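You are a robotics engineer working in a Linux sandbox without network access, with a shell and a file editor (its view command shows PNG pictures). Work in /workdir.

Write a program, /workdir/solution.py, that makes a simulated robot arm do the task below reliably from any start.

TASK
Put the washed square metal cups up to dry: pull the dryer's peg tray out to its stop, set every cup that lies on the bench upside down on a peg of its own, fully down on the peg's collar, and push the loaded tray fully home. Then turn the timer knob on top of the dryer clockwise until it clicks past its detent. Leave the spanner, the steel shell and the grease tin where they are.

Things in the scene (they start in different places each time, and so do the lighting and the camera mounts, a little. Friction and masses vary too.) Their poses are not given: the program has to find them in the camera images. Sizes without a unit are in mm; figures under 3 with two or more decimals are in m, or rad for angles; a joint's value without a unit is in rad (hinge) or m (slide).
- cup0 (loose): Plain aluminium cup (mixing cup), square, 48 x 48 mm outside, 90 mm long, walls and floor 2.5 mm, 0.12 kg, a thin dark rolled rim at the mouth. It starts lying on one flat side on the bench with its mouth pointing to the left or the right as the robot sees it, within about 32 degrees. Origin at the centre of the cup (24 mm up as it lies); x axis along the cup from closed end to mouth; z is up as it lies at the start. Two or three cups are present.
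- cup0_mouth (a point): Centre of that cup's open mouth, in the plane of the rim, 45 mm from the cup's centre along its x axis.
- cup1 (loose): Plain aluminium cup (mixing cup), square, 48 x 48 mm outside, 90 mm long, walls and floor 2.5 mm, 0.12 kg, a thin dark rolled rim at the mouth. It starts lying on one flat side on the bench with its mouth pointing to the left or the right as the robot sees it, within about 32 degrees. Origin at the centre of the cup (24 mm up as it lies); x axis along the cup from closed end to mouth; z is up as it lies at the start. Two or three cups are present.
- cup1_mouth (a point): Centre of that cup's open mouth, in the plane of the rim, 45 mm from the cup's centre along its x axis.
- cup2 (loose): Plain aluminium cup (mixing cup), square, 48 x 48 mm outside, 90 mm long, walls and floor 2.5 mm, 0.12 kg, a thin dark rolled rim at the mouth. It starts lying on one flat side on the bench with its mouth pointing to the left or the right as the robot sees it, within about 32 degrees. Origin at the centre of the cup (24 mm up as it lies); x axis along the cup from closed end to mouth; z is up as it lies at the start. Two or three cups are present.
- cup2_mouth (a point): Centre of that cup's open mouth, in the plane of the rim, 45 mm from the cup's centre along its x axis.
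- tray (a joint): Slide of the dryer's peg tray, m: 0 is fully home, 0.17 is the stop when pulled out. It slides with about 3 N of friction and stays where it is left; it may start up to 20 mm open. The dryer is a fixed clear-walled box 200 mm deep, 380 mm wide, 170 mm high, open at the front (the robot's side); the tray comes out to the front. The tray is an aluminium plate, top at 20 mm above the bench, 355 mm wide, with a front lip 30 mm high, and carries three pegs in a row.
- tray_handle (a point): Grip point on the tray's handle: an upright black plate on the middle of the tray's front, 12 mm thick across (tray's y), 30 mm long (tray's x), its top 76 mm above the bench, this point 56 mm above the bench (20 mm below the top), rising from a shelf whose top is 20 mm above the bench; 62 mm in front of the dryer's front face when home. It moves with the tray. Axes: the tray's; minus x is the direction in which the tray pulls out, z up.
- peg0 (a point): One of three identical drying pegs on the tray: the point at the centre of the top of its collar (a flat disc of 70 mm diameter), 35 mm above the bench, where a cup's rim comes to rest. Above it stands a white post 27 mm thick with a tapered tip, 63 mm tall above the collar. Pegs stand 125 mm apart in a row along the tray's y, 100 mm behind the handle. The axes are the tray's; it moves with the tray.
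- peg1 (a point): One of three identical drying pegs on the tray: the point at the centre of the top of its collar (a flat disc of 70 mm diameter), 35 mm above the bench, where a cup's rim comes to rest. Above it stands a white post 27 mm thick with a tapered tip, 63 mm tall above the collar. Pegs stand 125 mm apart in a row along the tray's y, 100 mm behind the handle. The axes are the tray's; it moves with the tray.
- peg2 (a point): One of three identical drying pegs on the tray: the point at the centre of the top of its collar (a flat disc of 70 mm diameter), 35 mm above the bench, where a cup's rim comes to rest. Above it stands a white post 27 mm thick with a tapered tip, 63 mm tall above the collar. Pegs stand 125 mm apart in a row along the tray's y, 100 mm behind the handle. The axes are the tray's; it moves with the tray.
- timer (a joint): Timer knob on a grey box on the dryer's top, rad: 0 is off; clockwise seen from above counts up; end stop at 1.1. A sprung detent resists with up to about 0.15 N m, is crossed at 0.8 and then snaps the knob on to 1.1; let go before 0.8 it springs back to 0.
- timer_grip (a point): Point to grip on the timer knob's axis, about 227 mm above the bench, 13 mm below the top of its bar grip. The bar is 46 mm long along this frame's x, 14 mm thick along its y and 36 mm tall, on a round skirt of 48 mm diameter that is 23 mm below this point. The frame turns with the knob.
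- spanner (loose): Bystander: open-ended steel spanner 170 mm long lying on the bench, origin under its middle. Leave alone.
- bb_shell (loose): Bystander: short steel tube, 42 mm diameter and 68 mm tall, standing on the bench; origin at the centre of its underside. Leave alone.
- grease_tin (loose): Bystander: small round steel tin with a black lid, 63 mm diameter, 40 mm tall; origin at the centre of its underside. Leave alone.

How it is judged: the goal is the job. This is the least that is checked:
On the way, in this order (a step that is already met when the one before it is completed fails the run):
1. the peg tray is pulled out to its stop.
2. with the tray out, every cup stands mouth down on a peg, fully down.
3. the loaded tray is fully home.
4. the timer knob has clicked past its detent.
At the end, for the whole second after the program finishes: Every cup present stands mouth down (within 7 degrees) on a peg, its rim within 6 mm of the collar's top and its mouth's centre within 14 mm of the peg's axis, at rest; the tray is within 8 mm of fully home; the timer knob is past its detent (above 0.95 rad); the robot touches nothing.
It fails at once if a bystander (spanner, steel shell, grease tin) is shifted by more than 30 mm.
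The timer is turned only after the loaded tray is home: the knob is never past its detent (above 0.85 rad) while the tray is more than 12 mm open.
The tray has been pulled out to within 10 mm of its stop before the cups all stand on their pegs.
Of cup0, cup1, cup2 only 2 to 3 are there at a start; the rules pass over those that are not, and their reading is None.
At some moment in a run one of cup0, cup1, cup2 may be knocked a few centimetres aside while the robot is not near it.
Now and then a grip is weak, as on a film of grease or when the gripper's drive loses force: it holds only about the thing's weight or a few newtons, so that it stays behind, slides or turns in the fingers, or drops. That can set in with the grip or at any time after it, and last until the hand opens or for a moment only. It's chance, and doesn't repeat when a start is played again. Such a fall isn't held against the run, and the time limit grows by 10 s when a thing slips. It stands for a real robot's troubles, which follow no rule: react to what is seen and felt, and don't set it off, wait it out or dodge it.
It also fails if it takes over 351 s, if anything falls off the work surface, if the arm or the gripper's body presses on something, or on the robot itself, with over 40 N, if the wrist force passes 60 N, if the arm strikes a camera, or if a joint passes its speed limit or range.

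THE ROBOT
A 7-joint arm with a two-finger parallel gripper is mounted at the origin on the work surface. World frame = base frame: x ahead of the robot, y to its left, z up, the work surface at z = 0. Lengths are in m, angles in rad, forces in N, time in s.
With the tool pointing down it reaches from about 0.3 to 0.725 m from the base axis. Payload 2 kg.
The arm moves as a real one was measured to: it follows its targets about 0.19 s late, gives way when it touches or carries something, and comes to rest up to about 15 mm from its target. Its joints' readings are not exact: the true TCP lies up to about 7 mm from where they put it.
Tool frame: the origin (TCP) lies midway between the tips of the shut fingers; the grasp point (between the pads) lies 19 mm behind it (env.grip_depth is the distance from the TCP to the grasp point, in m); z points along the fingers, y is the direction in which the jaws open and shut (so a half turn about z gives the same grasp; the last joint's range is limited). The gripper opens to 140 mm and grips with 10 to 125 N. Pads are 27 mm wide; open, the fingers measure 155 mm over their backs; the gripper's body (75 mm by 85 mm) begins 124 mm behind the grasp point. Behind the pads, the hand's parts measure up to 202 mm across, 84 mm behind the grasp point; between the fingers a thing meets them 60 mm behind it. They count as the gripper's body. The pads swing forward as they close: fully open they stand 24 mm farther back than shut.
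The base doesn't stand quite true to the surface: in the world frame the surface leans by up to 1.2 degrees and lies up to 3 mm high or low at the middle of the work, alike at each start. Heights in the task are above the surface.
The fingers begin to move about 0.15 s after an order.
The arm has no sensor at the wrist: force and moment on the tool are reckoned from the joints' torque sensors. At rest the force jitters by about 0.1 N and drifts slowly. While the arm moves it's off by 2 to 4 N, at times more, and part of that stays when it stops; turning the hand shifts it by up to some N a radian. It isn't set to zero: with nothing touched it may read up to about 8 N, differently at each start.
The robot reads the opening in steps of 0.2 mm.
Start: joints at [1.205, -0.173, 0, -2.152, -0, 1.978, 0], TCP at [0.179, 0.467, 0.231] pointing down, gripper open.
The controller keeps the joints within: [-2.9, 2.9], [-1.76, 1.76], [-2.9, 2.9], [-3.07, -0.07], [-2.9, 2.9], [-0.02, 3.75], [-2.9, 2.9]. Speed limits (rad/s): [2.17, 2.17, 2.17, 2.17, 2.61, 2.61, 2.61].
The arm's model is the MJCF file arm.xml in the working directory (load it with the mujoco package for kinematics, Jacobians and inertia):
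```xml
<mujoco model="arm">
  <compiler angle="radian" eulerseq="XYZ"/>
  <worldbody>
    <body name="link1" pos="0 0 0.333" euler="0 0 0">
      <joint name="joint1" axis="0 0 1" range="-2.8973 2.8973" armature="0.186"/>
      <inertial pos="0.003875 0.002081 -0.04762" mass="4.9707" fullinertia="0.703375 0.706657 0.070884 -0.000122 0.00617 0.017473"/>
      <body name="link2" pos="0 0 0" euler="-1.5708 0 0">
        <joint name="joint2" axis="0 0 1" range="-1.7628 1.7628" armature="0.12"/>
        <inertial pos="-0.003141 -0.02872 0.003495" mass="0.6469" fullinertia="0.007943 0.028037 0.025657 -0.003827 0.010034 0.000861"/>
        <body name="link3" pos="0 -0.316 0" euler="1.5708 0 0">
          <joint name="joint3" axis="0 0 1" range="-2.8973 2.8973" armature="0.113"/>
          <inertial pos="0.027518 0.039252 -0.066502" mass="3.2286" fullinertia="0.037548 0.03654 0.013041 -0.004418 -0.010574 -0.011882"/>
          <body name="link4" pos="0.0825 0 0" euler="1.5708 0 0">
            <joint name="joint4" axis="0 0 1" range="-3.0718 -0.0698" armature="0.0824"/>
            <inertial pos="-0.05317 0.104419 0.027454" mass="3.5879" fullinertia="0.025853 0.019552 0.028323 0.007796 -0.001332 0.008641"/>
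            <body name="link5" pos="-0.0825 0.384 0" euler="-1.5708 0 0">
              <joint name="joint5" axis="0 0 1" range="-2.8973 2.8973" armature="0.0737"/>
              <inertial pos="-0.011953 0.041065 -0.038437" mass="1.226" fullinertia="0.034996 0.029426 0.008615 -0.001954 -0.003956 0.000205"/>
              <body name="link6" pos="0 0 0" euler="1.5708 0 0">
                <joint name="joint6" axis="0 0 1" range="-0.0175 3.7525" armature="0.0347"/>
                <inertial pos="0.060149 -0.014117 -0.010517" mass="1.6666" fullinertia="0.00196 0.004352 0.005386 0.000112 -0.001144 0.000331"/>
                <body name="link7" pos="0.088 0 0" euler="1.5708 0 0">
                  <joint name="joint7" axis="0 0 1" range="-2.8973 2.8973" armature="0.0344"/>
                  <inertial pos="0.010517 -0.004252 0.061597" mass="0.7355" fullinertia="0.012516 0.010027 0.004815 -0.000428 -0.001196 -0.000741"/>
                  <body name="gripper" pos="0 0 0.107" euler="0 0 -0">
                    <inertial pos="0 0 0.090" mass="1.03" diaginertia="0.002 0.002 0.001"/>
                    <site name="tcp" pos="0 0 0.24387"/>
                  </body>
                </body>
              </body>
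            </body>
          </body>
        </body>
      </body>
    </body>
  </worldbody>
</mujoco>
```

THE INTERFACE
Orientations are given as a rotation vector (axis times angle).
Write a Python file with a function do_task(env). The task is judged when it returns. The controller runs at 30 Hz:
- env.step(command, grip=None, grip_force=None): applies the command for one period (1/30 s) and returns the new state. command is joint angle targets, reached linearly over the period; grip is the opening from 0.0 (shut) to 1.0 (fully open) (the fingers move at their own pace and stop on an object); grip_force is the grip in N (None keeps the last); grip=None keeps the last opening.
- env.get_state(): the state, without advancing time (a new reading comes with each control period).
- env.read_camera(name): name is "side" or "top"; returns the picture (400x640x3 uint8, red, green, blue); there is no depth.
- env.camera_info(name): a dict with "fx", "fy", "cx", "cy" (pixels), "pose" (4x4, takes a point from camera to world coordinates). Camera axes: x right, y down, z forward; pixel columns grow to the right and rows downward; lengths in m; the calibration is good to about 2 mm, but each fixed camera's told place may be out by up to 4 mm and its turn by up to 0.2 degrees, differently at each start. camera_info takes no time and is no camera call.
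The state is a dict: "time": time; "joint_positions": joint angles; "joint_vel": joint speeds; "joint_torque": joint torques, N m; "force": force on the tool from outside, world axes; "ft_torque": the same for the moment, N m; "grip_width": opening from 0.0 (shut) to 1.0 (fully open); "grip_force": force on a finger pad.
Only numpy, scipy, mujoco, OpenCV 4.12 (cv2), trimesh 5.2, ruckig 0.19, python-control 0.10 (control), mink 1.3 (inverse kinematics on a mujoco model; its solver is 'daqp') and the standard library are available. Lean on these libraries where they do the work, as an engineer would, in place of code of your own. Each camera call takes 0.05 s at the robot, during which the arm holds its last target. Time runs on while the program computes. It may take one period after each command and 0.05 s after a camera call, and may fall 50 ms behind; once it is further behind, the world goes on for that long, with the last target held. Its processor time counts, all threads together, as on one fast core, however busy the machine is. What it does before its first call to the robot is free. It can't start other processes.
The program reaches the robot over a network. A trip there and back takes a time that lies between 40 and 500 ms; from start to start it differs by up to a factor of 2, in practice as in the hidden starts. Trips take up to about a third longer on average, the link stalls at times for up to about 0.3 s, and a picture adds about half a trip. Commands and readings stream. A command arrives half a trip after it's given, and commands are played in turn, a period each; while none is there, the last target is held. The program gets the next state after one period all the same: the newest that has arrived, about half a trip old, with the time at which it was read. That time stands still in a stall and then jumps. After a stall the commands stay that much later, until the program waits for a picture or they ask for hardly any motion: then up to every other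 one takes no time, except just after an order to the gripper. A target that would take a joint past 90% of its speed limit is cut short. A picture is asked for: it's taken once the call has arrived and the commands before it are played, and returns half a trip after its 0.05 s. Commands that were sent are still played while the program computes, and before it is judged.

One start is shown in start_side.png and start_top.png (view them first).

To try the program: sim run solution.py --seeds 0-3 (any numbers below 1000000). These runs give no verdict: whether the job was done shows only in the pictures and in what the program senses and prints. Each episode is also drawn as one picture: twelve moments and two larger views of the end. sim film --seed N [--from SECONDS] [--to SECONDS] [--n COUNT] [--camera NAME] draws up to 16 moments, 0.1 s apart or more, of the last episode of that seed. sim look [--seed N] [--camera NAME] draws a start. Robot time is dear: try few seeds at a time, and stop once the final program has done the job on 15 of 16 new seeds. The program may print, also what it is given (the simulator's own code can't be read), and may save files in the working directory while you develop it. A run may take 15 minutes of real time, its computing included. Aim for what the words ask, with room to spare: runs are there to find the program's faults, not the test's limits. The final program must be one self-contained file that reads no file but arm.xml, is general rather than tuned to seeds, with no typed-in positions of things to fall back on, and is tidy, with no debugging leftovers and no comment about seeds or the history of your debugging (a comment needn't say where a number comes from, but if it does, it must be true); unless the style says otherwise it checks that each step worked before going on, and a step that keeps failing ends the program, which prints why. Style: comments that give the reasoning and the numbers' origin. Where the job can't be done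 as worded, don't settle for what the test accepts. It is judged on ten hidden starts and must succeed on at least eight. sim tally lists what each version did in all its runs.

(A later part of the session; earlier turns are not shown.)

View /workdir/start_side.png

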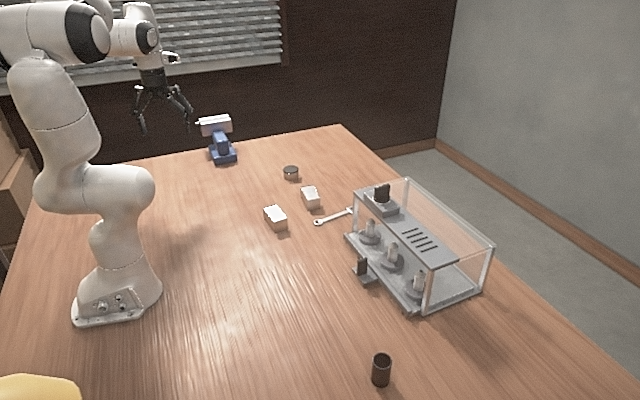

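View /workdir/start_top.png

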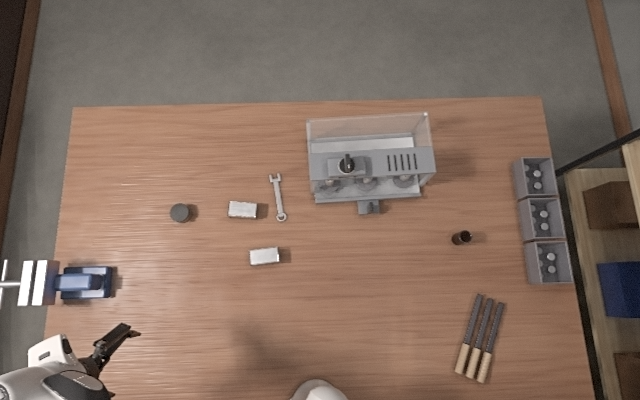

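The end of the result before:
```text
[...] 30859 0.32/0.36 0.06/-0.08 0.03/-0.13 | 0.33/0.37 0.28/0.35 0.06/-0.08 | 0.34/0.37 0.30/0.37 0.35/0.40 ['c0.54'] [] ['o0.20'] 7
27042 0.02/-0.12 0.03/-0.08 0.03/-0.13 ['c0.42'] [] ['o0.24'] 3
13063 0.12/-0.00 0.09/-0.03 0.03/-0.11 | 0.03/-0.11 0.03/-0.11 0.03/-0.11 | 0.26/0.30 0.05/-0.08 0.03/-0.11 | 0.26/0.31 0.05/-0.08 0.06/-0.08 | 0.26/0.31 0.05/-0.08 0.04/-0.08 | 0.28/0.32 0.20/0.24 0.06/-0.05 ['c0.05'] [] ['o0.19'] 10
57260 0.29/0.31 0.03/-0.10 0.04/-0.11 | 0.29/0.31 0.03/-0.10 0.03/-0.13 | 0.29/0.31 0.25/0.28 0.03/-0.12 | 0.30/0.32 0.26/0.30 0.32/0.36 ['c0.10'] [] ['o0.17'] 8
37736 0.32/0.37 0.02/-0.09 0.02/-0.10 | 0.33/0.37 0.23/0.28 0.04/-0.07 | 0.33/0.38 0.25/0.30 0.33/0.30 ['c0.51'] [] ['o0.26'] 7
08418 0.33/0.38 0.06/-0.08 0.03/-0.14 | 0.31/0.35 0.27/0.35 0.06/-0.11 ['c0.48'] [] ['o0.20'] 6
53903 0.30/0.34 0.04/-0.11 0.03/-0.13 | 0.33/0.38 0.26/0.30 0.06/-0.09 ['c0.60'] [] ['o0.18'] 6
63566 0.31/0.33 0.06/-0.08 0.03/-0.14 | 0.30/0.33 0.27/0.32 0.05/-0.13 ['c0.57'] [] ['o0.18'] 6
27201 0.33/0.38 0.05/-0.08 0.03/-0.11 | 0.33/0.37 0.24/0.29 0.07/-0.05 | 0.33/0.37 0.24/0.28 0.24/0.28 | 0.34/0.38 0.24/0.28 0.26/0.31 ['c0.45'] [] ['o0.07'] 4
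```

```bash
cd /workdir; python - <<'E'
import sys,re; sys.path.insert(0,'dev')
from ed import edit
edit('p_vision.py',("        return cup_score(views, rot_z(x[:, 3]) @ MOUTH_DOWN, centre + x[:, :3], empty) - 30 * stray","        return new_cup_score(views, empty, rot_z(x[:, 3]) @ MOUTH_DOWN, centre + x[:, :3]) - 30 * stray"),
("        pose = rots(x), x[:, :3]\n        return cup_score(views, *pose, before, FAINT_EDGE) - 0.4 * cup_clutter(views, *pose)","        return new_cup_score(views, before, rots(x), x[:, :3])"),
("def bench_warmth",'''def new_cup_score(views, before, rots, centres, fussiness=0.4):
    """Score for a cup seen against grey, where only faint edges that weren't there before show it."""
    return cup_score(views, rots, centres, before, FAINT_EDGE) - fussiness * cup_clutter(views, rots, centres)


def bench_warmth'''),
("        return cup_score(views, rots, centres, before, FAINT_EDGE) - 0.8 * cup_clutter(views, rots, centres) - ~possible","        # Fussier about plain faces than elsewhere, as the fingers' linkage is full of edges.\n        return new_cup_score(views, before, rots, centres, 0.8) - ~possible"))
edit('p_task.py',("            self.seated = {k: cup for k, (cup, value) in enumerate(fits) if value > 0.17}","            # Seated cups were seen to score 0.24 or more, and pegs without one about 0 or less.\n            self.seated = {k: cup for k, (cup, value) in enumerate(fits) if value > 0.13}"))
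for f in('p_vision.py','p_task.py'):
    s=open('dev/'+f).read()
    s=re.sub(r'\n *print\(("held"|"seated"|"stray"|"tray end"|"load"|"miss"|"left"|np\.round|self\.opening).*','',s)
    open('dev/'+f,'w').write(s)
E
sh dev/build.sh; cat -n solution.py | sed -n '30,520p'
```

```bash
cd /workdir; cat dev/p_task.py
```

```text
    30	VENT_YS = -0.05 - 0.02 * np.arange(5)
    31	LIP_X, SHELF_X, SHELF_WIDTH = -0.028, -0.077, 0.07
    32	
    33	
    34	class Failure(Exception):
    35	    """A step that can't be done or keeps failing."""
    36	
    37	
    38	# ---------------------------------------------------------------- geometry
    39	
    40	def rot_z(angle):
    41	    """Rotation matrix about the vertical; a stack of them for an array of angles."""
    42	    return turn(UP, angle)
    43	
    44	
    45	def turn(axis, angle):
    46	    return Rotation.from_rotvec(np.multiply.outer(angle, axis)).as_matrix()
    47	
    48	
    49	def unit(v):
    50	    return v / np.linalg.norm(v)
    51	
    52	
    53	def frame(rot, pos):
    54	    pose = np.eye(4)
    55	    pose[:3, :3], pose[:3, 3] = rot, pos
    56	    return pose
    57	
    58	
    59	def moved(pose, by):
    60	    return frame(pose[:3, :3], pose[:3, 3] + by)
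    61	
    62	
    63	def line(a, b, step=0.008):
    64	    """Samples along a model edge, one row of (point, direction) each."""
    65	    a, b = np.array(a, float), np.array(b, float)
    66	    n = max(2, round(np.linalg.norm(b - a) / step))
    67	    along = (np.arange(n)[:, None] + 0.5) / n
    68	    return np.hstack([a + along * (b - a), np.tile(unit(b - a), (n, 1))])
    69	
    70	
    71	def outline(*corners, step=0.008):
    72	    return np.vstack([line(a, b, step) for a, b in zip(corners, corners[1:])])
    73	
    74	
    75	def circle(centre, radius, n=24):
    76	    spokes = rot_z(np.arange(n) * 2 * np.pi / n)[:, :, 0]
    77	    return np.hstack([centre + radius * spokes, np.cross(UP, spokes)])
    78	
    79	
    80	def put(points, rots, origins):
    81	    """Model points (m, 3) at n poses: (n, m, 3)."""
    82	    return points @ np.swapaxes(rots, -1, -2) + origins[:, None]
    83	
    84	
    85	def maximise(score, start, spread, rounds=10, n=120):
    86	    """Cross-entropy search. An edge score has many small local peaks, which stop scipy's
    87	    local optimisers, and a whole batch of poses is scored in one numpy call."""
    88	    rng = np.random.default_rng(0)
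    89	    best = mean = np.array(start, float)
    90	    spread = np.array(spread, float)
    91	    for _ in range(rounds):
    92	        batch = mean + spread * rng.standard_normal((n, len(mean)))
    93	        batch[0], batch[1] = best, mean
    94	        values = score(batch)
    95	        elite = batch[np.argsort(-values)[:n // 8]]
    96	        best, mean = elite[0], elite.mean(0)
    97	        spread = 0.75 * elite.std(0) + 0.2 * spread
    98	    return best, values.max()
    99	
   100	
   101	# ---------------------------------------------------------------- vision
   102	
   103	# Slopes per pixel at which an edge counts half: for metal on wood, and for metal on metal.
   104	CLEAR_EDGE, FAINT_EDGE = 0.08, 0.03
   105	
   106	
   107	class View:
   108	    """One camera's picture as two maps that change little with the lighting: log brightness,
   109	    and warmth (red minus blue over their sum with green), high on wood and low on metal."""
   110	
   111	    def __init__(self, info, frames, shift=(0, 0)):
   112	        self.rot, self.eye = info["pose"][:3, :3], info["pose"][:3, 3]
   113	        self.focal = np.array([info["fx"], info["fy"]])
   114	        self.centre = np.array([info["cx"], info["cy"]]) + shift
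   115	        # The blur takes out the halos of the camera's sharpening; the 15 grey levels added
   116	        # keep the noise in dark places from counting as contrast.
   117	        rgb = cv2.GaussianBlur(np.mean(frames, 0, dtype=np.float32), (0, 0), 0.7)
   118	        self.light = np.log(rgb.mean(2) + 15)
   119	        self.warm = (rgb[..., 0] - rgb[..., 2]) / (rgb.sum(2) + 15)
   120	        self.slopes = np.dstack([cv2.Sobel(image, cv2.CV_32F, dx, 1 - dx, scale=1 / 8)
   121	                                 for image in (self.light, 3 * self.warm) for dx in (1, 0)])
   122	        self.busy = saturate(np.linalg.norm(self.slopes, axis=2))
   123	
   124	    def project(self, points):
   125	        local = (points - self.eye) @ self.rot
   126	        return local[..., :2] / local[..., 2:] * self.focal + self.centre
   127	
   128	    def locate(self, pixel, height):
   129	        ray = self.rot @ [*(pixel - self.centre) / self.focal, 1]
   130	        return self.eye + ray * (height - self.eye[2]) / ray[2]
   131	
   132	    def at(self, image, points):
   133	        """Values of a map where an (n, m, 3) array of world points appears."""
   134	        return cv2.remap(image, self.project(points).astype(np.float32), None,
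   135	                         cv2.INTER_LINEAR, borderMode=cv2.BORDER_REPLICATE)
   136	
   137	    def plan(self, image, height, xs, ys):
   138	        """A map redrawn to scale on a level plane."""
   139	        return self.at(image, np.stack(np.broadcast_arrays(xs[:, None], ys, height), -1))
   140	
   141	    def edges(self, model, rots, origins, knee=CLEAR_EDGE):
   142	        """How well the picture shows each sample of a model's edges at n poses, 0 to 1. The measure
   143	        saturates, so that one glaring edge can't outvote several faint ones."""
   144	        local = (self.rot.T @ rots).astype(np.float32)
   145	        offset = ((origins - self.eye) @ self.rot).astype(np.float32)
   146	        model = model.T.astype(np.float32)
   147	        x, y, z = np.moveaxis(local @ model[:3] + offset[..., None], -2, 0)
   148	        dx, dy, dz = np.moveaxis(local @ model[3:], -2, 0)
   149	        x, y = x / z, y / z
   150	        tx, ty = dx - x * dz, dy - y * dz
   151	        (fx, fy), (cx, cy) = self.focal.tolist(), self.centre.tolist()
   152	        lx, ly, wx, wy = cv2.split(cv2.remap(self.slopes, x * fx + cx, y * fy + cy, cv2.INTER_LINEAR))
   153	        across = np.sqrt((lx * ty - ly * tx) ** 2 + (wx * ty - wy * tx) ** 2)
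   154	        along = np.sqrt((lx * tx + ly * ty) ** 2 + (wx * tx + wy * ty) ** 2)
   155	        return saturate(np.maximum(across - along, 0) / np.sqrt(tx * tx + ty * ty + 1e-9), knee)
   156	
   157	    def displaced(self, by):
   158	        """The same picture, as if all in it had moved."""
   159	        view = copy.copy(self)
   160	        view.eye = self.eye + by
   161	        return view
   162	
   163	
   164	def saturate(contrast, knee=CLEAR_EDGE):
   165	    return contrast / (contrast + knee)
   166	
   167	
   168	def find_vents(top):
   169	    """Rough (x, y, yaw) of the dryer from its five vent slots, a pattern nothing else has."""
   170	    step, half = 0.002, 32
   171	    xs, ys = np.arange(0.35, 0.9, step), np.arange(-0.6, 0.6, step)
   172	    slots = cv2.morphologyEx(top.plan(top.light, ROOF_Z, xs, ys), cv2.MORPH_BLACKHAT,
   173	                             np.ones((7, 7), np.uint8))
   174	    grid = np.arange(-half, half + 1) * step
   175	    gx, gy = np.meshgrid(grid, grid, indexing="ij")
   176	    found = []
   177	    for yaw in np.radians(np.arange(-30, 31, 3)):
   178	        u, v = gx * np.cos(yaw) + gy * np.sin(yaw), gy * np.cos(yaw) - gx * np.sin(yaw)
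   179	        bars = sum(np.exp(-0.5 * ((v - y + VENT_YS.mean()) / 0.003) ** 2) for y in VENT_YS)
   180	        template = (bars * (abs(u) < 0.025)).astype(np.float32)
   181	        _, match, _, (j, i) = cv2.minMaxLoc(cv2.matchTemplate(slots, template, cv2.TM_CCOEFF_NORMED))
   182	        origin = [xs[i + half], ys[j + half], 0] - rot_z(yaw) @ [ROOF_DEPTH / 2, VENT_YS.mean(), 0]
   183	        found.append((match, origin[0], origin[1], yaw))
   184	    match, *guess = max(found)
   185	    if match < 0.5:
   186	        raise Failure("the dryer is not to be seen")
   187	    return guess
   188	
   189	
   190	def find_dryer(views):
   191	    """The dryer's frame (bench level, middle of the front face, x inwards) and, for each camera,
   192	    the shift in pixels that makes it agree with that frame."""
   193	    w, z = DRYER_WIDTH / 2, ROOF_Z
   194	    roof = np.vstack([outline((0, -w, z), (0, w, z), (DRYER_DEPTH, w, z), (DRYER_DEPTH, -w, z), (0, -w, z)),
   195	                      line((ROOF_DEPTH, -w, z), (ROOF_DEPTH, w, z))])
   196	    vents = np.vstack([line((0.02, y, z), (0.065, y, z)) for y in VENT_YS])[:, :3]
   197	    guess, fits = find_vents(views[0]), []
   198	    for view in views:
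   199	        def score(x):
   200	            rots, origins = rot_z(x[:, 2]), x * [1, 1, 0]
   201	            slot, left, right = (view.at(view.light, put(vents + [0, dy, 0], rots, origins))
   202	                                 for dy in (0, 0.01, -0.01))
   203	            return view.edges(roof, rots, origins).mean(1) + 0.5 * ((left + right) / 2 - slot).mean(1)
   204	        fits.append(maximise(score, guess, [0.005, 0.005, 0.02], n=200)[0])
   205	        guess = fits[0]
   206	    # Each camera fixes only a ray to the roof. Take the point nearest both rays and, with the same
   207	    # weight, the nominal height: all three are good to about 4 mm.
   208	    seen = [np.array([x, y, z]) for x, y, _ in fits]
   209	    rays = [unit(point - view.eye) for point, view in zip(seen, views)]
   210	    weights = [np.eye(3) - np.outer(ray, ray) for ray in rays] + [np.outer(UP, UP)]
   211	    point = np.linalg.solve(sum(weights), sum(m @ p for m, p in zip(weights, seen + seen[:1])))
   212	    shifts = [view.project(p) - view.project(point) for view, p in zip(views, seen)]
   213	    return frame(rot_z(fits[0][2]), point - z * UP), shifts
   214	
   215	
   216	def tray_edges(view, dryer):
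   217	    """Edges of the tray at home, in the dryer's frame, as this camera sees them."""
   218	    w, s = TRAY_WIDTH / 2, SHELF_WIDTH / 2
   219	    hx, hy = HANDLE[0] - 0.015, -0.006
   220	    parts = [line((LIP_X, -w, LIP_Z), (LIP_X, w, LIP_Z)),
   221	             outline((LIP_X, -s, TRAY_Z), (SHELF_X, -s, TRAY_Z), (SHELF_X, s, TRAY_Z), (LIP_X, s, TRAY_Z), step=0.004),
   222	             outline((hx, hy, TRAY_Z), (hx, hy, HANDLE_TOP), (hx + 0.03, hy, HANDLE_TOP), (hx + 0.03, hy, TRAY_Z), step=0.004)]
   223	    eye = np.linalg.solve(dryer, [*view.eye, 1])[:3]
   224	    for peg in PEGS:
   225	        aside = POST_RADIUS * unit(np.cross(eye - peg, UP))
   226	        parts.append(circle(peg, COLLAR_RADIUS))
   227	        parts += [line(peg + d, peg + d + 0.045 * UP, 0.005) for d in (aside, -aside)]
   228	    return np.vstack(parts)
   229	
   230	
   231	def find_tray(views, dryer):
   232	    """The tray's frame (the dryer's when it is home) and how far it is out."""
   233	    rot = dryer[:3, :3]
   234	    models = [tray_edges(view, dryer) for view in views]
   235	
   236	    def score(origins):
   237	        return sum(view.edges(model, rot, origins).mean(1) for view, model in zip(views, models))
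   238	
   239	    rail = dryer[:3, 3] - np.outer(np.arange(-0.01, TRAY_TRAVEL + 0.015, 0.001), rot[:, 0])
   240	    # Off the rail by a little, too: the bench's lean shifts the tray against the roof.
   241	    origin, _ = maximise(score, rail[np.argmax(score(rail))], [0.002] * 3, rounds=6)
   242	    return frame(rot, origin), (dryer[:3, 3] - origin) @ rot[:, 0]
   243	
   244	
   245	def knob_score(views, rots, grips):
   246	    """Fit of the knob's skirt and bar, which are black on grey, at grip points `grips`."""
   247	    x, y, top, foot = 0.023, 0.007, KNOB_TOP - KNOB_Z, -0.023
   248	    skirt = circle(foot * UP, 0.024, 32)
   249	    crest = outline((-x, -y, top), (x, -y, top), (x, y, top), (-x, y, top), (-x, -y, top), step=0.004)
   250	    ends = np.vstack([line((e, 0, foot), (e, 0, top), 0.004) for e in (-x, x)])
   251	    inside = np.array([(u, 0, v) for u in np.linspace(-0.018, 0.018, 7) for v in (-0.015, -0.005, 0.005)])
   252	    overhead, side = views
   253	    dark = -sum(view.at(view.light, put(inside, rots, grips)).mean(1) for view in views)
   254	    return (overhead.edges(skirt, rots, grips).mean(1) + overhead.edges(crest, rots, grips).mean(1)
   255	            + side.edges(np.vstack([skirt, crest, ends]), rots, grips).mean(1) + 0.3 * dark)
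   256	
   257	
   258	def find_knob(views, dryer):
   259	    """Grip point of the timer knob, which may sit anywhere on the roof plate."""
   260	    rot = dryer[:3, :3]
   261	    spots = np.array([(x, y, KNOB_Z) for x in np.arange(0.025, 0.062, 0.003) for y in np.arange(-0.16, 0.16, 0.003)])
   262	    spots = spots @ rot.T + dryer[:3, 3]
   263	    rough = spots[np.argmax(knob_score(views, rot, spots))]
   264	    return maximise(lambda x: knob_score(views, rot, x), rough, [0.002, 0.002, 0.001], rounds=6)[0]
   265	
   266	
   267	def find_knob_angle(views, dryer, grip):
   268	    angles = np.arange(-0.2, KNOB_STOP + 0.3, 0.02)
   269	    score = knob_score(views, dryer[:3, :3] @ rot_z(-angles), np.tile(grip, (len(angles), 1)))
   270	    return angles[np.argmax(score)]
   271	
   272	
   273	def box_edges(half):
   274	    """Samples on a box's twelve edges, and the outward normals of the two faces at each."""
   275	    samples, normals = [], []
   276	    for k in range(3):
   277	        along, a, b = np.roll(np.eye(3), -k, 0)
   278	        for sa, sb in itertools.product((1, -1), repeat=2):
   279	            middle = (sa * a + sb * b) * half
   280	            edge = line(middle - along * half, middle + along * half, 0.007)
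   281	            samples.append(edge)
   282	            normals += [(sa * a, sb * b)] * len(edge)
   283	    return np.vstack(samples), np.array(normals)
   284	
   285	
   286	CUP_EDGES, CUP_NORMALS = box_edges(CUP_HALF)
   287	MOUTH_DOWN = turn([0, 1, 0], np.pi / 2)
   288	
   289	
   290	def face_points(axis, sign, share=0.6, n=5):
   291	    """A grid on the middle of one of the cup's faces."""
   292	    steps = np.linspace(-share, share, n)
   293	    return np.roll([(sign, u, v) for u in steps for v in steps], axis, 1) * CUP_HALF
   294	
   295	
   296	CUP_FACES = np.vstack([face_points(axis, sign, 0.55, 3) for axis in range(3) for sign in (1, -1)])
   297	CUP_FACE_NORMALS = np.repeat([sign * np.eye(3)[axis] for axis in range(3) for sign in (1, -1)], 9, axis=0)
   298	
   299	
   300	def rays_to(view, rots, centres):
   301	    """Direction to the camera in the frame of each of n poses."""
   302	    eye = ((view.eye - centres)[:, None] @ rots)[:, 0]
   303	    return eye / np.linalg.norm(eye, axis=1, keepdims=True)
   304	
   305	
   306	def cup_score(views, rots, centres, before=(None, None), knee=CLEAR_EDGE):
   307	    """Mean contrast on those of the cup's edges that face each camera. Edges that were already
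   308	    there in the views `before` hardly count."""
   309	    total = 0
   310	    for view, old in zip(views, before):
   311	        ray = rays_to(view, rots, centres)
   312	        facing = np.maximum(ray @ CUP_NORMALS[:, 0].T, ray @ CUP_NORMALS[:, 1].T) > 0.03
   313	        weight = facing * np.sqrt(1 - np.minimum((ray @ CUP_EDGES[:, 3:].T) ** 2, 1))
   314	        seen = view.edges(CUP_EDGES, rots, centres, knee)
   315	        if old:
   316	            seen = np.maximum(seen - 0.9 * old.edges(CUP_EDGES, rots, centres, knee), 0)
   317	        total = total + (seen * weight).sum(1) / weight.sum(1)
   318	    return total / len(views)
   319	
   320	
   321	def cup_clutter(views, rots, centres):
   322	    """Mean contrast inside the cup's visible faces. It is low on a real cup, whose faces are plain."""
   323	    total = 0
   324	    for view in views:
   325	        weight = np.maximum(rays_to(view, rots, centres) @ CUP_FACE_NORMALS.T, 0) ** 2
   326	        total = total + (view.at(view.busy, put(CUP_FACES, rots, centres)) * weight).sum(1) / weight.sum(1)
   327	    return total / len(views)
   328	
   329	
   330	def new_cup_score(views, before, rots, centres, fussiness=0.4):
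   331	    """Score for a cup seen against grey, where only faint edges that weren't there before show it."""
   332	    return cup_score(views, rots, centres, before, FAINT_EDGE) - fussiness * cup_clutter(views, rots, centres)
   333	
   334	
   335	def bench_warmth(view, centre):
   336	    """Warmth of the wood around a place."""
   337	    ring = circle(centre * [1, 1, 0], 0.09, 32)[None, :, :3]
   338	    return np.percentile(view.at(view.warm, ring), 70)
   339	
   340	
   341	def openness(views, cup, cups):
   342	    """Evidence that a lying cup's mouth is at its +x end (positive) or the other (negative).
   343	    A closed end mirrors the wood; an open one shows the cup's grey inside."""
   344	    evidence = 0
   345	    for view in views:
   346	        facing = unit(view.eye - cup[:3, 3]) @ cup[:3, 0]
   347	        end = put(face_points(0, np.sign(facing)), cup[:3, :3], cup[None, :3, 3])
   348	        clear = np.ones(end.shape[:2], bool)
   349	        for other in cups:
   350	            if np.linalg.norm(other[:3, 3] - view.eye) < np.linalg.norm(cup[:3, 3] - view.eye):
   351	                clear &= view.at(silhouette(view, corners(other, CUP_HALF), 1).astype(np.float32), end) == 0
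   352	        if clear.any():
   353	            # Open ends measured 0 to 0.5 of the wood's warmth, closed ones 0.7 to 1.6.
   354	            wood = view.at(view.warm, end)[clear].mean() / bench_warmth(view, cup[:3, 3])
   355	            evidence += facing * abs(facing) * clear.mean() * np.clip((0.6 - wood) / 0.3, -1, 1)
   356	    return evidence
   357	
   358	
   359	def silhouette(view, points, grow=0):
   360	    """Mask of the pixels that the hull of some world points covers."""
   361	    mask = np.zeros(view.light.shape, np.uint8)
   362	    cv2.fillConvexPoly(mask, cv2.convexHull(np.round(view.project(points)).astype(np.int32)), 1)
   363	    return cv2.dilate(mask, np.ones((2 * grow + 1,) * 2, np.uint8)) > 0
   364	
   365	
   366	def corners(pose, half):
   367	    return np.array(list(itertools.product((1, -1), repeat=3))) * half @ pose[:3, :3].T + pose[:3, 3]
   368	
   369	
   370	def grey_on_bench(top, fixtures):
   371	    """Mask of what is grey on the wood within the arm's reach, the fixtures left out."""
   372	    # Glare pales the wood, so grey is judged against the wood nearby, not one fixed level.
   373	    wood = cv2.morphologyEx(cv2.blur(top.warm, (5, 5)), cv2.MORPH_CLOSE, np.ones((45, 45), np.uint8))
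   374	    grey = top.warm < 0.5 * cv2.blur(wood, (9, 9))
   375	    arc = rot_z(np.linspace(-1.2, 1.2, 20))[:, :, 0] * 0.82
   376	    grey &= silhouette(top, np.clip(arc, [0.24, -0.56, 0], [1, 0.56, 0]))
   377	    for pose, half in fixtures:
   378	        grey &= ~silhouette(top, corners(pose, half), grow=1)
   379	    return grey
   380	
   381	
   382	def fit_cup(views, mask, near, standing, floor):
   383	    """Best pose and its score for a cup, lying or standing at height `floor`, in a patch of mask."""
   384	    top = views[0]
   385	    base = MOUTH_DOWN if standing else np.eye(3)
   386	    half = abs(base @ CUP_HALF)
   387	    step = 0.003
   388	    grid = np.arange(-50, 51) * step
   389	    patch = top.plan(mask.astype(np.float32), floor + 2 * half[2], near[0] + grid, near[1] + grid)
   390	    gx, gy = np.meshgrid(grid[30:-30], grid[30:-30], indexing="ij")
   391	    guesses = []
   392	    for yaw in np.radians(np.arange(0, 90 if standing else 180, 10)):
   393	        outside = np.maximum(abs(gx * np.cos(yaw) + gy * np.sin(yaw)) - half[0],
   394	                             abs(gy * np.cos(yaw) - gx * np.sin(yaw)) - half[1])
   395	        template = np.select([outside < 0, outside < 0.009], [1, -0.5]).astype(np.float32)
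   396	        _, match, _, (j, i) = cv2.minMaxLoc(cv2.filter2D(patch, -1, template))
   397	        guesses.append((match, near[0] + grid[i], near[1] + grid[j], floor + half[2], yaw))
   398	    lid = face_points(0, -1, 0.8) if standing else face_points(2, 1, 0.8)
   399	    cover = mask.astype(np.float32)
   400	
   401	    def score(x):
   402	        rots = rot_z(x[:, 3]) @ base
   403	        covered = top.at(cover, put(lid, rots, x[:, :3])).mean(1)
   404	        return cup_score(views, rots, x[:, :3]) - 0.5 * (1 - covered) - ((x[:, 2] - floor - half[2]) / 0.05) ** 2
   405	
   406	    x, value = maximise(score, max(guesses)[1:], [0.005, 0.005, 0.003, 0.1])
   407	    return frame(rot_z(x[3]) @ base, x[:3]), value
   408	
   409	
   410	def find_things(views, mask):
   411	    """Cups (poses) and other things (places) in a mask of the top picture. Each cup found is
   412	    rubbed out of the mask, so that things which touch are still told apart."""
   413	    top, cups, others = views[0], [], []
   414	    mask = mask.copy()
   415	    while True:
   416	        # A 9-pixel disc, about 28 mm, fits in a cup but not in the spanner or a streak of glare.
   417	        solid = cv2.morphologyEx(mask.astype(np.uint8), cv2.MORPH_OPEN,
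   418	                                 cv2.getStructuringElement(cv2.MORPH_ELLIPSE, (9, 9)))
   419	        count, labels, stats, middles = cv2.connectedComponentsWithStats(solid)
   420	        if count == 1 or stats[1:, cv2.CC_STAT_AREA].max() < 130:  # half a cup's end
   421	            return cups, others
   422	        k = 1 + np.argmax(stats[1:, cv2.CC_STAT_AREA])
   423	        patch = cv2.dilate((labels == k).astype(np.uint8), np.ones((3, 3), np.uint8)) > 0
   424	        near = top.locate(middles[k], CUP_WIDTH)
   425	        fits = [fit_cup(views, patch, near, standing, 0) for standing in (False, True)]
   426	        cup, value = max(fits, key=lambda fit: fit[1])
   427	        if value > 0.35:
   428	            cups.append(cup)
   429	            mask &= ~silhouette(top, corners(cup, CUP_HALF), grow=1)
   430	        else:
   431	            others.append(near)
   432	            mask &= ~patch
   433	
   434	
   435	def box(pose, low, high):
   436	    """(pose, half sizes) of a box given by two corners in a frame."""
   437	    low, high = np.array(low), np.array(high)
   438	    return moved(pose, pose[:3, :3] @ (low + high) / 2), (high - low) / 2
   439	
   440	
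   441	def tray_boxes(tray):
   442	    """The plate, its lip and the handle's shelf."""
   443	    t, s = TRAY_WIDTH / 2, SHELF_WIDTH / 2
   444	    return [box(tray, (LIP_X, -t, 0), (DRYER_DEPTH, t, TRAY_Z)),
   445	            box(tray, (LIP_X, -t, 0), (LIP_X + 0.008, t, LIP_Z)),
   446	            box(tray, (SHELF_X, -s, 0), (LIP_X, s, TRAY_Z))]
   447	
   448	
   449	def best_of(score, samples, spread, keep):
   450	    """Refine the `keep` best of many rough samples and return the winner with its score."""
   451	    values = np.concatenate([score(part) for part in np.array_split(samples, len(samples) // 500 + 1)])
   452	    return max((maximise(score, x, spread, rounds=12) for x in samples[np.argsort(-values)[:keep]]),
   453	               key=lambda fit: fit[1])
   454	
   455	
   456	def find_held_cup(views, before, hand, expected, play, doubt):
   457	    """Pose and score of the cup in the fingers. The pads keep it square to them, but it may have
   458	    slid between them or turned about the jaws' axis. A pose that is turned, or much more than
   459	    `play` from the one expected, must score `doubt` better to be believed."""
   460	    rot = hand[:3, :3]
   461	
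   462	    def poses(x):
   463	        return turn(rot[:, 1], x[:, 3]) @ expected[:3, :3], expected[:3, 3] + x[:, :3] @ rot.T
   464	
   465	    def score(x):
   466	        rots, centres = poses(x)
   467	        # The cup reaches the pads, and stops short of the palm 60 mm behind them.
   468	        pad = ((hand[:3, 3] - centres)[:, None] @ rots)[:, 0]
   469	        depth = (hand[:3, 3] - centres) @ rot[:, 2] + abs(rot[:, 2] @ rots) @ CUP_HALF
   470	        possible = (abs(pad) < CUP_HALF + 0.015).all(1) & (depth < 0.072)
   471	        # Fussier about plain faces than elsewhere, as the fingers' linkage is full of edges.
   472	        return new_cup_score(views, before, rots, centres, 0.8) - ~possible
   473	
   474	    def firm_score(x):
   475	        return score(x) - 0.5 * doubt * (np.linalg.norm(x[:, :3], axis=1) / play) ** 2
   476	
   477	    samples = np.random.default_rng(0).uniform(-1, 1, (8000, 4))
   478	    x, value = best_of(firm_score, samples[:2000] * [play, min(play, 0.007), play, 0], [0.003, 0.002, 0.003, 0], 3)
   479	    slipped, rival = best_of(score, samples * [0.05, 0.006, 0.045, np.pi / 2], [0.004, 0.003, 0.004, 0.08], 5)
   480	    if rival > value + doubt:
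   481	        x, value = slipped, rival
   482	    rots, centres = poses(x[None])
   483	    return frame(rots[0], centres[0]), value
   484	
   485	
   486	def find_seated_cup(views, peg, empty):
   487	    """Pose and score of a cup standing on a peg's collar; the post leaves it 8 mm of play."""
   488	    centre = peg + CUP_HALF[0] * UP
   489	
   490	    def score(x):
   491	        stray = np.maximum(abs(x[:, :3]) - [0.011, 0.011, 0.004], 0).sum(1)
   492	        return new_cup_score(views, empty, rot_z(x[:, 3]) @ MOUTH_DOWN, centre + x[:, :3]) - 30 * stray
   493	
   494	    samples = np.random.default_rng(0).uniform(-1, 1, (800, 4)) * [0.009, 0.009, 0.002, np.pi / 4]
   495	    x, value = best_of(score, samples, [0.002, 0.002, 0.002, 0.08], 1)
   496	    return frame(rot_z(x[3]) @ MOUTH_DOWN, centre + x[:3]), value
   497	
   498	
   499	def find_stray_cup(views, before, taken):
   500	    """Pose and score of a cup that has come to rest, at any angle, since the views `before`.
   501	    For one that the wood doesn't set off: on the tray, or leaning on something."""
   502	    grid = np.mgrid[0.25:0.75:0.003, -0.55:0.55:0.003, 0.05:0.051][..., 0].T
   503	    changed = np.ones(grid.shape[:2], bool)
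   504	    for view, old in zip(views, before):
   505	        # A cup's faces can match the tray exactly, so look for new edges and fill in between them.
   506	        new = cv2.blur(np.maximum(view.busy - old.busy, 0), (3, 3)) > 0.08
   507	        new = cv2.morphologyEx(new.astype(np.uint8), cv2.MORPH_CLOSE, np.ones((21, 21), np.uint8))
   508	        changed &= view.at(cv2.blur(new.astype(np.float32), (9, 9)), grid) > 0.6
   509	    for cup in taken:
   510	        changed &= np.linalg.norm(grid[..., :2] - cup[:2, 3], axis=2) > 0.045
   511	    if not changed.any():
   512	        return None, 0
   513	
   514	    def rots(x):
   515	        return Rotation.from_euler("ZYX", x[:, 3:]).as_matrix()
   516	
   517	    def score(x):
   518	        return new_cup_score(views, before, rots(x), x[:, :3])
   519	
   520	    rng, n = np.random.default_rng(0), 20000
```

```text


# ---------------------------------------------------------------- the job

CAMERAS = ("top", "side")
BENCH = box(np.eye(4), (-1, -1, -0.1), (1, 1, -0.012))  # sunk, as grasps come close to it on purpose
BAR_OPENING = 0.055  # 20 mm to spare on each side of the handle or the knob
CUP_OPENINGS = (0.09, 0.07)  # 21 mm on each side of a cup, or 11 mm where room is short
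HOVER = POST_HEIGHT + 0.018  # height of the mouth over the collar while it is lined up
DOUBT = 0.07  # the fingers' own edges were seen to lend a false pose of the cup up to 0.05 of score
TRIES = 4


class Setback(Exception):
    """An attempt that went wrong, after which the robot looks again and retries."""


def tool(approach, jaws, point):
    return frame(np.column_stack([np.cross(jaws, approach), jaws, approach]), point)


def from_above(pose, rise):
    return [moved(pose, rise * UP), pose]


def approaches(penalty, pose):
    """Planner options for reaching a grasp on a cup: from above, or where the dryer's roof is in
    the way, along the fingers. They must point at least 33 degrees below the level."""
    if pose[2, 2] < -0.55:
        yield penalty, from_above(pose, 0.075)
        yield penalty + 1, [moved(pose, -0.08 * pose[:3, 2]), pose]


def side_grasps(cup, ways):
    """Options for gripping a cup across two sides. Each way is (penalty, tilt, along): the fingers
    point `tilt` degrees towards the mouth and grip `along` the axis from the centre."""
    axis, centre = cup[:3, 0], cup[:3, 3]
    for jaws in (cup[:3, 1], -cup[:3, 1], cup[:3, 2], -cup[:3, 2]):
        for inward in (np.cross(axis, jaws), np.cross(jaws, axis)):
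            for penalty, tilt, along in ways:
                approach = np.sin(np.radians(tilt)) * axis + np.cos(np.radians(tilt)) * inward
                # 9 mm short of the axis leaves the tilted pads' corners 11 mm over the bench.
                pose = tool(approach, jaws, centre + along * axis - 0.009 * inward)
                yield from approaches(penalty + abs(jaws[2]), pose)


def end_grasps(cup):
    """Options for gripping a lying cup across its ends, for when something is close beside it."""
    for jaws in (cup[:3, 0], -cup[:3, 0]):
        for tilt in np.radians(np.arange(-180, 180, 22.5)):
            approach = turn(jaws, tilt) @ cup[:3, 2]
            yield from approaches(1 + approach[2], tool(approach, jaws, cup[:3, 3] + 0.008 * UP))


def grips_to_load(cup):
    """(opening, thickness, options) of the grips from which a cup can go straight to a peg. A tilt of
    45 degrees shares the cup's quarter turn evenly between picking and placing. The grip is just
    behind the centre of mass, so a cup that turns in the fingers turns mouth down."""
    ways = [(0, 45, -0.01), (0.3, 35, -0.01), (0.8, 25, -0.01)]
    return [(opening, CUP_WIDTH, side_grasps(cup, ways)) for opening in CUP_OPENINGS]


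def grips_to_shift(cup):
    """Likewise, any grip that will lift the cup."""
    ways = [(abs(tilt) / 100 + 20 * abs(along), tilt, along) for tilt in (0, 25, -25, 45, -45) for along in (0, 0.02, -0.02)]
    return ([(opening, CUP_WIDTH, side_grasps(cup, ways)) for opening in CUP_OPENINGS]
            + [(CUP_LENGTH + spare, CUP_LENGTH, end_grasps(cup)) for spare in (0.035, 0.02)])


class Job:
    def __init__(self, env):
        self.env = env
        self.planner = Planner(env.grip_depth)
        self.arm = Arm(env, self.planner)
        self.lookout = self.arm.q.copy()  # at the start the arm hides nothing from either camera
        self.shifts = [(0, 0), (0, 0)]
        self.dryer, self.shifts = find_dryer(self.look())
        self.seated = {}  # peg number -> pose of the cup on it
        self.empty = None  # views and place of the open tray without cups
        self.before = None  # the last views with no cup astray
        self.count = 0
        self.met_end = False
        self.take_stock()
        self.knob = find_knob(self.views, self.dryer)

    def say(self, text):
        print(f"{self.arm.state['time']:5.1f} s  {text}")

    # ---- what is where

    def look(self):
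        """Both cameras' views, each the mean of two pictures, since the side camera is noisy in dim light."""
        return [View(self.env.camera_info(name), [self.env.read_camera(name) for _ in range(2)], shift)
                for name, shift in zip(CAMERAS, self.shifts)]

    def on_tray(self, point):
        return self.tray[:3, :3] @ point + self.tray[:3, 3]

    def survey(self):
        """Get out of the cameras' way and find everything afresh."""
        self.set_scene(self.arm.width())
        self.arm.travel(self.lookout)
        self.take_stock()

    def take_stock(self):
        views = self.views = self.look()
        self.tray, self.opening = find_tray(views, self.dryer)
        if self.empty and self.opening > TRAY_TRAVEL - 0.04:
            empty = [view.displaced(self.tray[:3, 3] - self.empty[1]) for view in self.empty[0]]
            fits = [find_seated_cup(views, self.on_tray(peg), empty) for peg in PEGS]
            # Seated cups were seen to score 0.24 or more, and pegs without one about 0 or less.
            self.seated = {k: cup for k, (cup, value) in enumerate(fits) if value > 0.13}
        housing = box(self.dryer, (0, -DRYER_WIDTH / 2, 0), (DRYER_DEPTH, DRYER_WIDTH / 2, ROOF_Z))
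        self.fixtures = [housing] + tray_boxes(self.tray) + [self.peg_box(k) for k in range(len(PEGS))]
        self.grey = grey_on_bench(views[0], self.fixtures)
        self.cups, self.others = find_things(views, self.grey)
        self.astray = False  # whether the last of the cups is off the open bench
        known = self.cups + list(self.seated.values())
        self.count = max(self.count, len(known))
        if len(known) == self.count:
            self.before = views
        else:
            cup, value = find_stray_cup(views, self.before, known)
            if value > 0.2:
                self.cups.append(cup)
                self.astray = True

    def peg_box(self, k):
        # A seated cup, at any yaw, stays within the collar.
        r, h = (COLLAR_RADIUS, CUP_LENGTH) if k in self.seated else (POST_RADIUS, POST_HEIGHT)
        return box(self.tray, PEGS[k] - (r, r, 0), PEGS[k] + (r, r, h))

    def set_scene(self, opening, held=None, without=()):
        """Give the planner the obstacles, leaving out the things that are about to be touched."""
        tray = tray_boxes(self.tray)
        knob = frame(self.dryer[:3, :3], self.knob)
        tray.append(box(self.tray, HANDLE - (0.015, 0.006, 0.036), HANDLE + (0.015, 0.006, 0.02)))
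        for k, peg in enumerate(PEGS):
            tray += [self.peg_box(k), box(self.tray, peg - (0.03, 0.03, 0.015), peg + (0.03, 0.03, 0))]
        things = {"tray": tray,
                  "knob": [box(knob, (-0.024, -0.024, -0.03), (0.024, 0.024, KNOB_TOP - KNOB_Z))]}
        things.update({j: [(cup, CUP_HALF)] for j, cup in enumerate(self.cups)})
        w, wall = DRYER_WIDTH / 2, 0.015
        boxes = [BENCH, box(self.dryer, (0, -w, ROOF_Z - wall), (DRYER_DEPTH, w, ROOF_Z)),
                 box(self.dryer, (0, -w, 0), (DRYER_DEPTH, wall - w, ROOF_Z)),
                 box(self.dryer, (0, w - wall, 0), (DRYER_DEPTH, w, ROOF_Z)),
                 box(knob, (-0.03, -0.055, -0.06), (0.03, 0.055, -0.028))]  # the timer's box
        # What else is grey and stout is taken to be as big as the tin.
        boxes += [box(frame(np.eye(3), spot * [1, 1, 0]), (-0.03, -0.03, 0), (0.03, 0.03, 0.04)) for spot in self.others]
        boxes += [part for name, parts in things.items() if name not in without for part in parts]
        self.planner.set_scene(boxes, opening, held)

    # ---- gripping and letting go

    def take(self, plan, opening, thickness):
        """Come down on a thing with open jaws and grip it."""
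        arm = self.arm
        (above, pose, *_), q = plan
        self.set_scene(max(opening, arm.width()))
        arm.order_grip(opening)
        arm.travel(q)
        arm.settle(0.004)
        # While the arm moves, the force reading wanders by up to 4 N.
        back = unit(above[:3, 3] - pose[:3, 3])
        if arm.move(pose, 0.06, stop=arm.pushed(back, 7), trimming=True):
            arm.relax()
            if (arm.pose() - pose)[:3, 3] @ back > 0.012:
                arm.move(above)
                raise Setback("the fingers came down on something")
            arm.move(moved(arm.target(), 0.008 * back), trimming=True)
        arm.settle(0.002, patience=1)
        if abs(arm.grip(0) - thickness) > 0.005:
            width = arm.width()
            self.let_go(opening, above[:3, 3] - pose[:3, 3])
            raise Setback(f"the jaws closed to {1000 * width:.0f} mm instead of {1000 * thickness:.0f} mm")

    def let_go(self, opening, retreat):
        self.arm.relax()
        self.arm.grip(opening)
        self.arm.move(moved(self.arm.target(), retreat))

    def bar_grasps(self, point):
        """(penalty, pose) for gripping a bar that lies along the dryer's x. Leaning the hand towards
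        the robot keeps it away from the dryer, if the arm can manage it."""
        rot = self.dryer[:3, :3]
        return [(0.2 * k, tool(rot @ [np.sin(lean), 0, -np.cos(lean)], side * rot[:, 1], point))
                for k, lean in enumerate((0.17, 0.08, 0, 0.3)) for side in (1, -1)]

    def attempt(self, what, action, done, tries=TRIES):
        """Repeat an action, looking afresh after each go, until the look shows that it worked."""
        for _ in range(tries):
            try:
                action()
            except Setback as setback:
                self.say(f"{what}: {setback}")
            self.survey()
            if done():
                self.say(f"{what}: done")
                return
        raise Failure(f"{what}: no success in {tries} tries")

    # ---- the tray

    def slide_tray(self, goal):
        """Draw the tray by its handle until it is felt to meet the end of its travel."""
        arm, inward = self.arm, self.dryer[:3, 0]
        way = inward if goal == 0 else -inward
        travel = (self.opening - goal) * inward
        self.set_scene(BAR_OPENING, without=["tray"])
        # The target runs 35 mm past the end: the arm gives about 2 mm for each newton.
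        plan = self.planner.choose(arm.q, [(penalty, from_above(pose, 0.06) + [moved(pose, travel + 0.035 * way)])
                                           for penalty, pose in self.bar_grasps(self.on_tray(HANDLE + 0.002 * UP))])
        if plan is None:
            raise Failure("the tray's handle is out of reach")
        self.met_end = False
        self.take(plan, BAR_OPENING, 0.012)
        start, beyond = arm.pose()[:3, 3], plan.poses[2]
        # Sliding takes about 3 N, and the reading wanders by 4 N.
        jammed, at_end = arm.pushed(-way, 16), arm.pushed(-way, 9)

        def lost():
            return arm.width() < 0.006

        if not arm.move(moved(beyond, -0.04 * way), 0.08, stop=lambda: jammed() or lost()):
            arm.move(beyond, 0.03, stop=lambda: at_end() or lost())
        arm.come_to_rest()
        self.met_end = at_end() and not lost()
        self.tray = moved(self.tray, inward * ((arm.pose()[:3, 3] - start) @ inward))
        self.let_go(BAR_OPENING, 0.1 * UP)
        if not self.met_end:
            raise Setback("the handle slipped in the fingers")

    def tray_to(self, goal, what):
        # The cameras give the opening to about 3 mm.
        self.attempt(what, lambda: self.slide_tray(goal), lambda: self.met_end and abs(self.opening - goal) < 0.006)

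    # ---- the cups

    def over(self, spot, held, swing, height):
        """Hand pose that holds the cup mouth down over a spot of the tray, the hand leaning to the left,
        or by `swing` towards the robot. From there it hides neither cup nor peg from the cameras."""
        heading = MOUTH_DOWN @ held[:3, :3].T @ UP
        right = -self.tray[:3, 1]
        yaw = np.arctan2(right[1], right[0]) - np.arctan2(heading[1], heading[0]) + swing
        cup = frame(rot_z(yaw) @ MOUTH_DOWN, self.on_tray(spot + (CUP_HALF[0] + height) * UP))
        return cup @ np.linalg.inv(held)

    def plan_descent(self, j, k, swing, held):
        """Joints over peg k from which the open hand has room all the way down, or None."""
        self.set_scene(CUP_OPENINGS[0], without=[j])
        poses = [self.over(PEGS[k], held, swing, height) for height in (HOVER, 0)]
        plan = self.planner.choose(self.arm.q, [(0, poses)], room=0.006)
        return plan.joints if plan else None

    def choose_peg(self, j, held):
        """(peg, swing, joints over it), or None. The pegs are filled from the right, so that the
        hand leans over empty ones."""
        for k in sorted(set(range(len(PEGS))) - set(self.seated)):
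            for swing in (0, 0.3, 0.6, 0.9):
                q = self.plan_descent(j, k, swing, held)
                if q is not None:
                    return k, swing, q
        return None

    def choose_grip(self, j, grips):
        """(plan, opening, thickness) for the first kind of grip on cup j that is possible, or None."""
        for opening, thickness, options in grips:
            self.set_scene(opening, without=[j])
            plan = self.planner.choose(self.arm.q, options)
            if plan:
                return plan, opening, thickness
        return None

    def handle_a_cup(self):
        """Load the nearest cup that can go straight to a peg. A cup that can't (it stands, has fallen
        on the tray, hides its mouth or lies awkwardly) is laid out on the bench for the next round."""
        nearest = sorted(range(len(self.cups)), key=lambda j: np.linalg.norm(self.cups[j][:2, 3]))
        for j in [] if self.astray else nearest:
            cup = self.cups[j]
            evidence = openness(self.views, cup, self.cups)
            if abs(cup[2, 0]) > 0.5 or abs(evidence) < 0.08:
                continue
            if evidence < 0:
                cup = cup @ frame(rot_z(np.pi), 0)
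            grip = self.choose_grip(j, grips_to_load(cup))
            if grip and self.choose_peg(j, np.linalg.inv(grip[0].poses[1]) @ cup):
                return self.load(j, self.pick(cup, *grip))
        for j in [len(self.cups) - 1] if self.astray else nearest:
            grip = self.choose_grip(j, grips_to_shift(self.cups[j]))
            if grip:
                self.say("laying a cup out on the bench")
                return self.lay_down(j, self.pick(self.cups[j], *grip))
        raise Failure("there is no room or reach to grip a cup" if self.cups else "a cup is lost from sight")

    def pick(self, cup, plan, opening, thickness):
        """Grip and lift a cup; returns its pose in the hand's frame."""
        self.take(plan, opening, thickness)
        hand = self.arm.pose()
        self.arm.move(plan.poses[0])
        self.check_hold()
        # Closing has squared the cup to the pads and centred it between them.
        held = np.linalg.inv(frame(plan.poses[1][:3, :3], hand[:3, 3])) @ cup
        held[1, 3] = 0
        return held

    def check_hold(self):
        if self.arm.width() < CUP_WIDTH - 0.008:
            self.arm.grip(CUP_OPENINGS[1])
            self.arm.move(moved(self.arm.target(), 0.04 * UP))
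            raise Setback("the cup slipped from the fingers")

    def load(self, j, held):
        """Stand the held cup on a free peg, or put it back on the bench if that fails."""
        arm = self.arm
        held = self.inspect(j, held)
        choice = self.choose_peg(j, held)
        if choice:
            k, swing, q = choice
            self.set_scene(self.arm.width(), held, without=[j])
            arm.travel(q)
            for doubt in (DOUBT, DOUBT / 4):  # once the cup has caught, a slip is likely enough
                held, height = self.line_up(j, k, swing, held, doubt)
                if height is None:
                    break
                if self.lower(height):
                    self.seated[k] = arm.pose() @ held
                    del self.cups[j]
                    return self.let_go(CUP_OPENINGS[0] - 0.01, 0.05 * (UP - arm.target()[:3, 2]))
                self.say("the cup caught on the peg")
        self.lay_down(j, held)
        raise Setback("the cup could not be put on, and is back on the bench")

    def see_held(self, j, held, play, doubt):
        """The cup's pose in the hand as the cameras have it, which takes up the joints' errors too."""
        arm = self.arm
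        arm.settle(0.002)
        self.check_hold()
        views = self.look()
        arm.wait(DT)
        hand = arm.pose()
        cup, value = find_held_cup(views, self.views, hand, hand @ held, play, doubt)
        arm.wait(DT)
        self.check_hold()
        if value < 0.1:
            self.lay_down(j, held)
            raise Setback("the cup can't be made out in the fingers, and is back on the bench")
        return np.linalg.inv(hand) @ cup

    def inspect(self, j, held):
        """Turn the cup mouth down beside the tray and measure it there: it stands out against
        the wood, whereas over the tray the cameras see grey on grey."""
        self.set_scene(self.arm.width(), held, without=[j])
        plan = self.planner.choose(self.arm.q, [(swing + back, [self.over(PEGS[-1] + (-back, 0.125, 0), held, swing, HOVER + 0.015)])
                                                for swing in (0, 0.3, 0.6) for back in (0.02, 0.08)])
        if plan is None:
            return held
        self.arm.travel(plan.joints)
        return self.see_held(j, held, 0.025, DOUBT)

    def line_up(self, j, k, swing, held, doubt):
        """Steer the cup over peg k by the cameras. They see cup and peg together, so the errors of
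        their mounts cancel. Returns the cup's pose in the hand and the mouth's height over the
        collar, the latter None if the cup sits too badly in the fingers to go on."""
        arm = self.arm
        # The post leaves 8 mm of play each way and its taper more, so in the end just try.
        for tolerance in (0.003, 0.004, 0.006, np.inf):
            held = self.see_held(j, held, 0.007, doubt)
            cup = arm.pose() @ held
            miss = cup[:3, 3] + CUP_HALF[0] * cup[:3, 0] - self.on_tray(PEGS[k])
            if np.linalg.norm(miss[:2]) < tolerance and -cup[2, 0] > np.cos(np.radians(4)):
                return held, miss[2]
            if self.plan_descent(j, k, swing, held) is None:
                break
            if miss[2] < POST_HEIGHT + 0.008:  # it has slid down beside the tip
                arm.move(moved(arm.target(), (HOVER - miss[2]) * UP), 0.08)
            arm.move(self.over(PEGS[k], held, swing, HOVER), 0.05, trimming=True)
        return held, None

    def lower(self, height):
        """Lower the cup until it is felt to land. True if that is on the collar; if not, back up."""
        arm = self.arm
        above = arm.target()
        collar = arm.pose()[2, 3] - height
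        arm.move(moved(above, -(height + 0.018) * UP), 0.045, stop=arm.pushed(UP, 6), trimming=True)
        arm.come_to_rest()
        if arm.pose()[2, 3] < collar + 0.012:
            return True
        arm.relax()
        arm.move(above, 0.08)
        return False

    def free_spots(self, j):
        """(penalty, place) of the roomiest spots on the bench at a comfortable reach."""
        top = self.views[0]
        taken = self.grey & ~silhouette(top, corners(self.cups[j], CUP_HALF), grow=2)
        for fixture in self.fixtures:
            taken |= silhouette(top, corners(*fixture))
        step = 0.01
        xs, ys = np.arange(0.1, 0.8, step), np.arange(-0.3, 0.6, step)
        free = top.plan(cv2.dilate(taken.astype(np.uint8), np.ones((3, 3))), CUP_HALF[2], xs, ys) == 0
        room = step * cv2.distanceTransform(free.astype(np.uint8), cv2.DIST_L2, 5)
        spots = [(10 * max(0, 0.1 - room[a, b]) + 2 * abs(np.hypot(xs[a], ys[b]) - 0.47)
                  + np.hypot(*(self.arm.pose()[:2, 3] - (xs[a], ys[b]))), (xs[a], ys[b]))
                 for a, b in np.argwhere(room > 0.065) if a % 2 == b % 2 == 0]
        return sorted(spots)[:12]

    def lay_down(self, j, held):
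        """Put the cup on a free spot, lying across the robot's view as cups do at the start."""
        arm = self.arm
        # The face that the fingers point at goes down, and an end only if no side will do.
        faces = np.vstack([np.eye(3), -np.eye(3)])
        down = faces[np.argmax(faces @ held[2, :3] * np.tile([0.5, 1, 1], 2))]
        across = np.eye(3)[0 if down[0] == 0 else 1]
        rest = np.array([np.cross(across, -down), across, -down])
        height = abs(down) @ CUP_HALF + 0.025  # the rest of the way is by feel
        options = [(penalty, from_above(frame(rot_z(yaw) @ rest, (*spot, height)) @ np.linalg.inv(held), 0.035))
                   for penalty, spot in self.free_spots(j) for yaw in (0, np.pi)]
        self.set_scene(self.arm.width(), held, without=[j])
        plan = self.planner.choose(arm.q, options)
        if plan is None:
            raise Failure("there is nowhere to put the cup down")
        arm.travel(plan.joints)
        arm.settle(0.004, patience=1)
        self.check_hold()
        arm.move(moved(plan.poses[1], -0.06 * UP), 0.05, stop=arm.pushed(UP, 6), trimming=True)
        self.cups[j] = arm.pose() @ held
        self.let_go(arm.width() + 0.035, 0.09 * UP)

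    def load_cups(self):
        while len(self.seated) < self.count:
            loaded = len(self.seated)
            self.attempt(f"cup {loaded + 1} of {self.count}", self.load_next, lambda: len(self.seated) > loaded, tries=6)

    def load_next(self):
        if self.opening < TRAY_TRAVEL - 0.007:
            self.tray_to(TRAY_TRAVEL, "pulling the tray out again")
        self.handle_a_cup()

    # ---- the timer

    def knob_angle(self):
        return find_knob_angle(self.views, self.dryer, self.knob)

    def turn_knob(self):
        arm = self.arm
        # 8 mm above the grip point, the fingertips stay 12 mm over the skirt.
        point = np.array([*self.knob[:2], self.dryer[2, 3] + KNOB_Z + 0.008])
        self.set_scene(BAR_OPENING, without=["knob"])
        options = []
        for penalty, pose in self.bar_grasps(point):
            turned = frame(rot_z(-KNOB_STOP) @ pose[:3, :3], point)
            options.append((penalty, from_above(pose, 0.05) + from_above(turned, 0.055)[::-1]))
        plan = self.planner.choose(arm.q, options)
        if plan is None:
            raise Failure("the timer knob is out of reach")
        self.take(plan, BAR_OPENING, 0.014)
        arm.move(plan.poses[2])
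        self.let_go(BAR_OPENING, 0.05 * UP)

    def run(self):
        if self.count == 0:
            raise Failure("no cup is to be seen")
        self.say(f"{self.count} cups found")
        self.tray_to(TRAY_TRAVEL, "pulling the tray out")
        self.empty = self.views, self.tray[:3, 3]
        self.load_cups()
        self.tray_to(0, "pushing the tray home")
        # Let go, the knob rests only at 0 or at its stop.
        self.attempt("turning the timer", self.turn_knob, lambda: self.knob_angle() > KNOB_STOP / 2)


def do_task(env):
    try:
        Job(env).run()
    except Failure as failure:
        print("Stopped:", failure)
```

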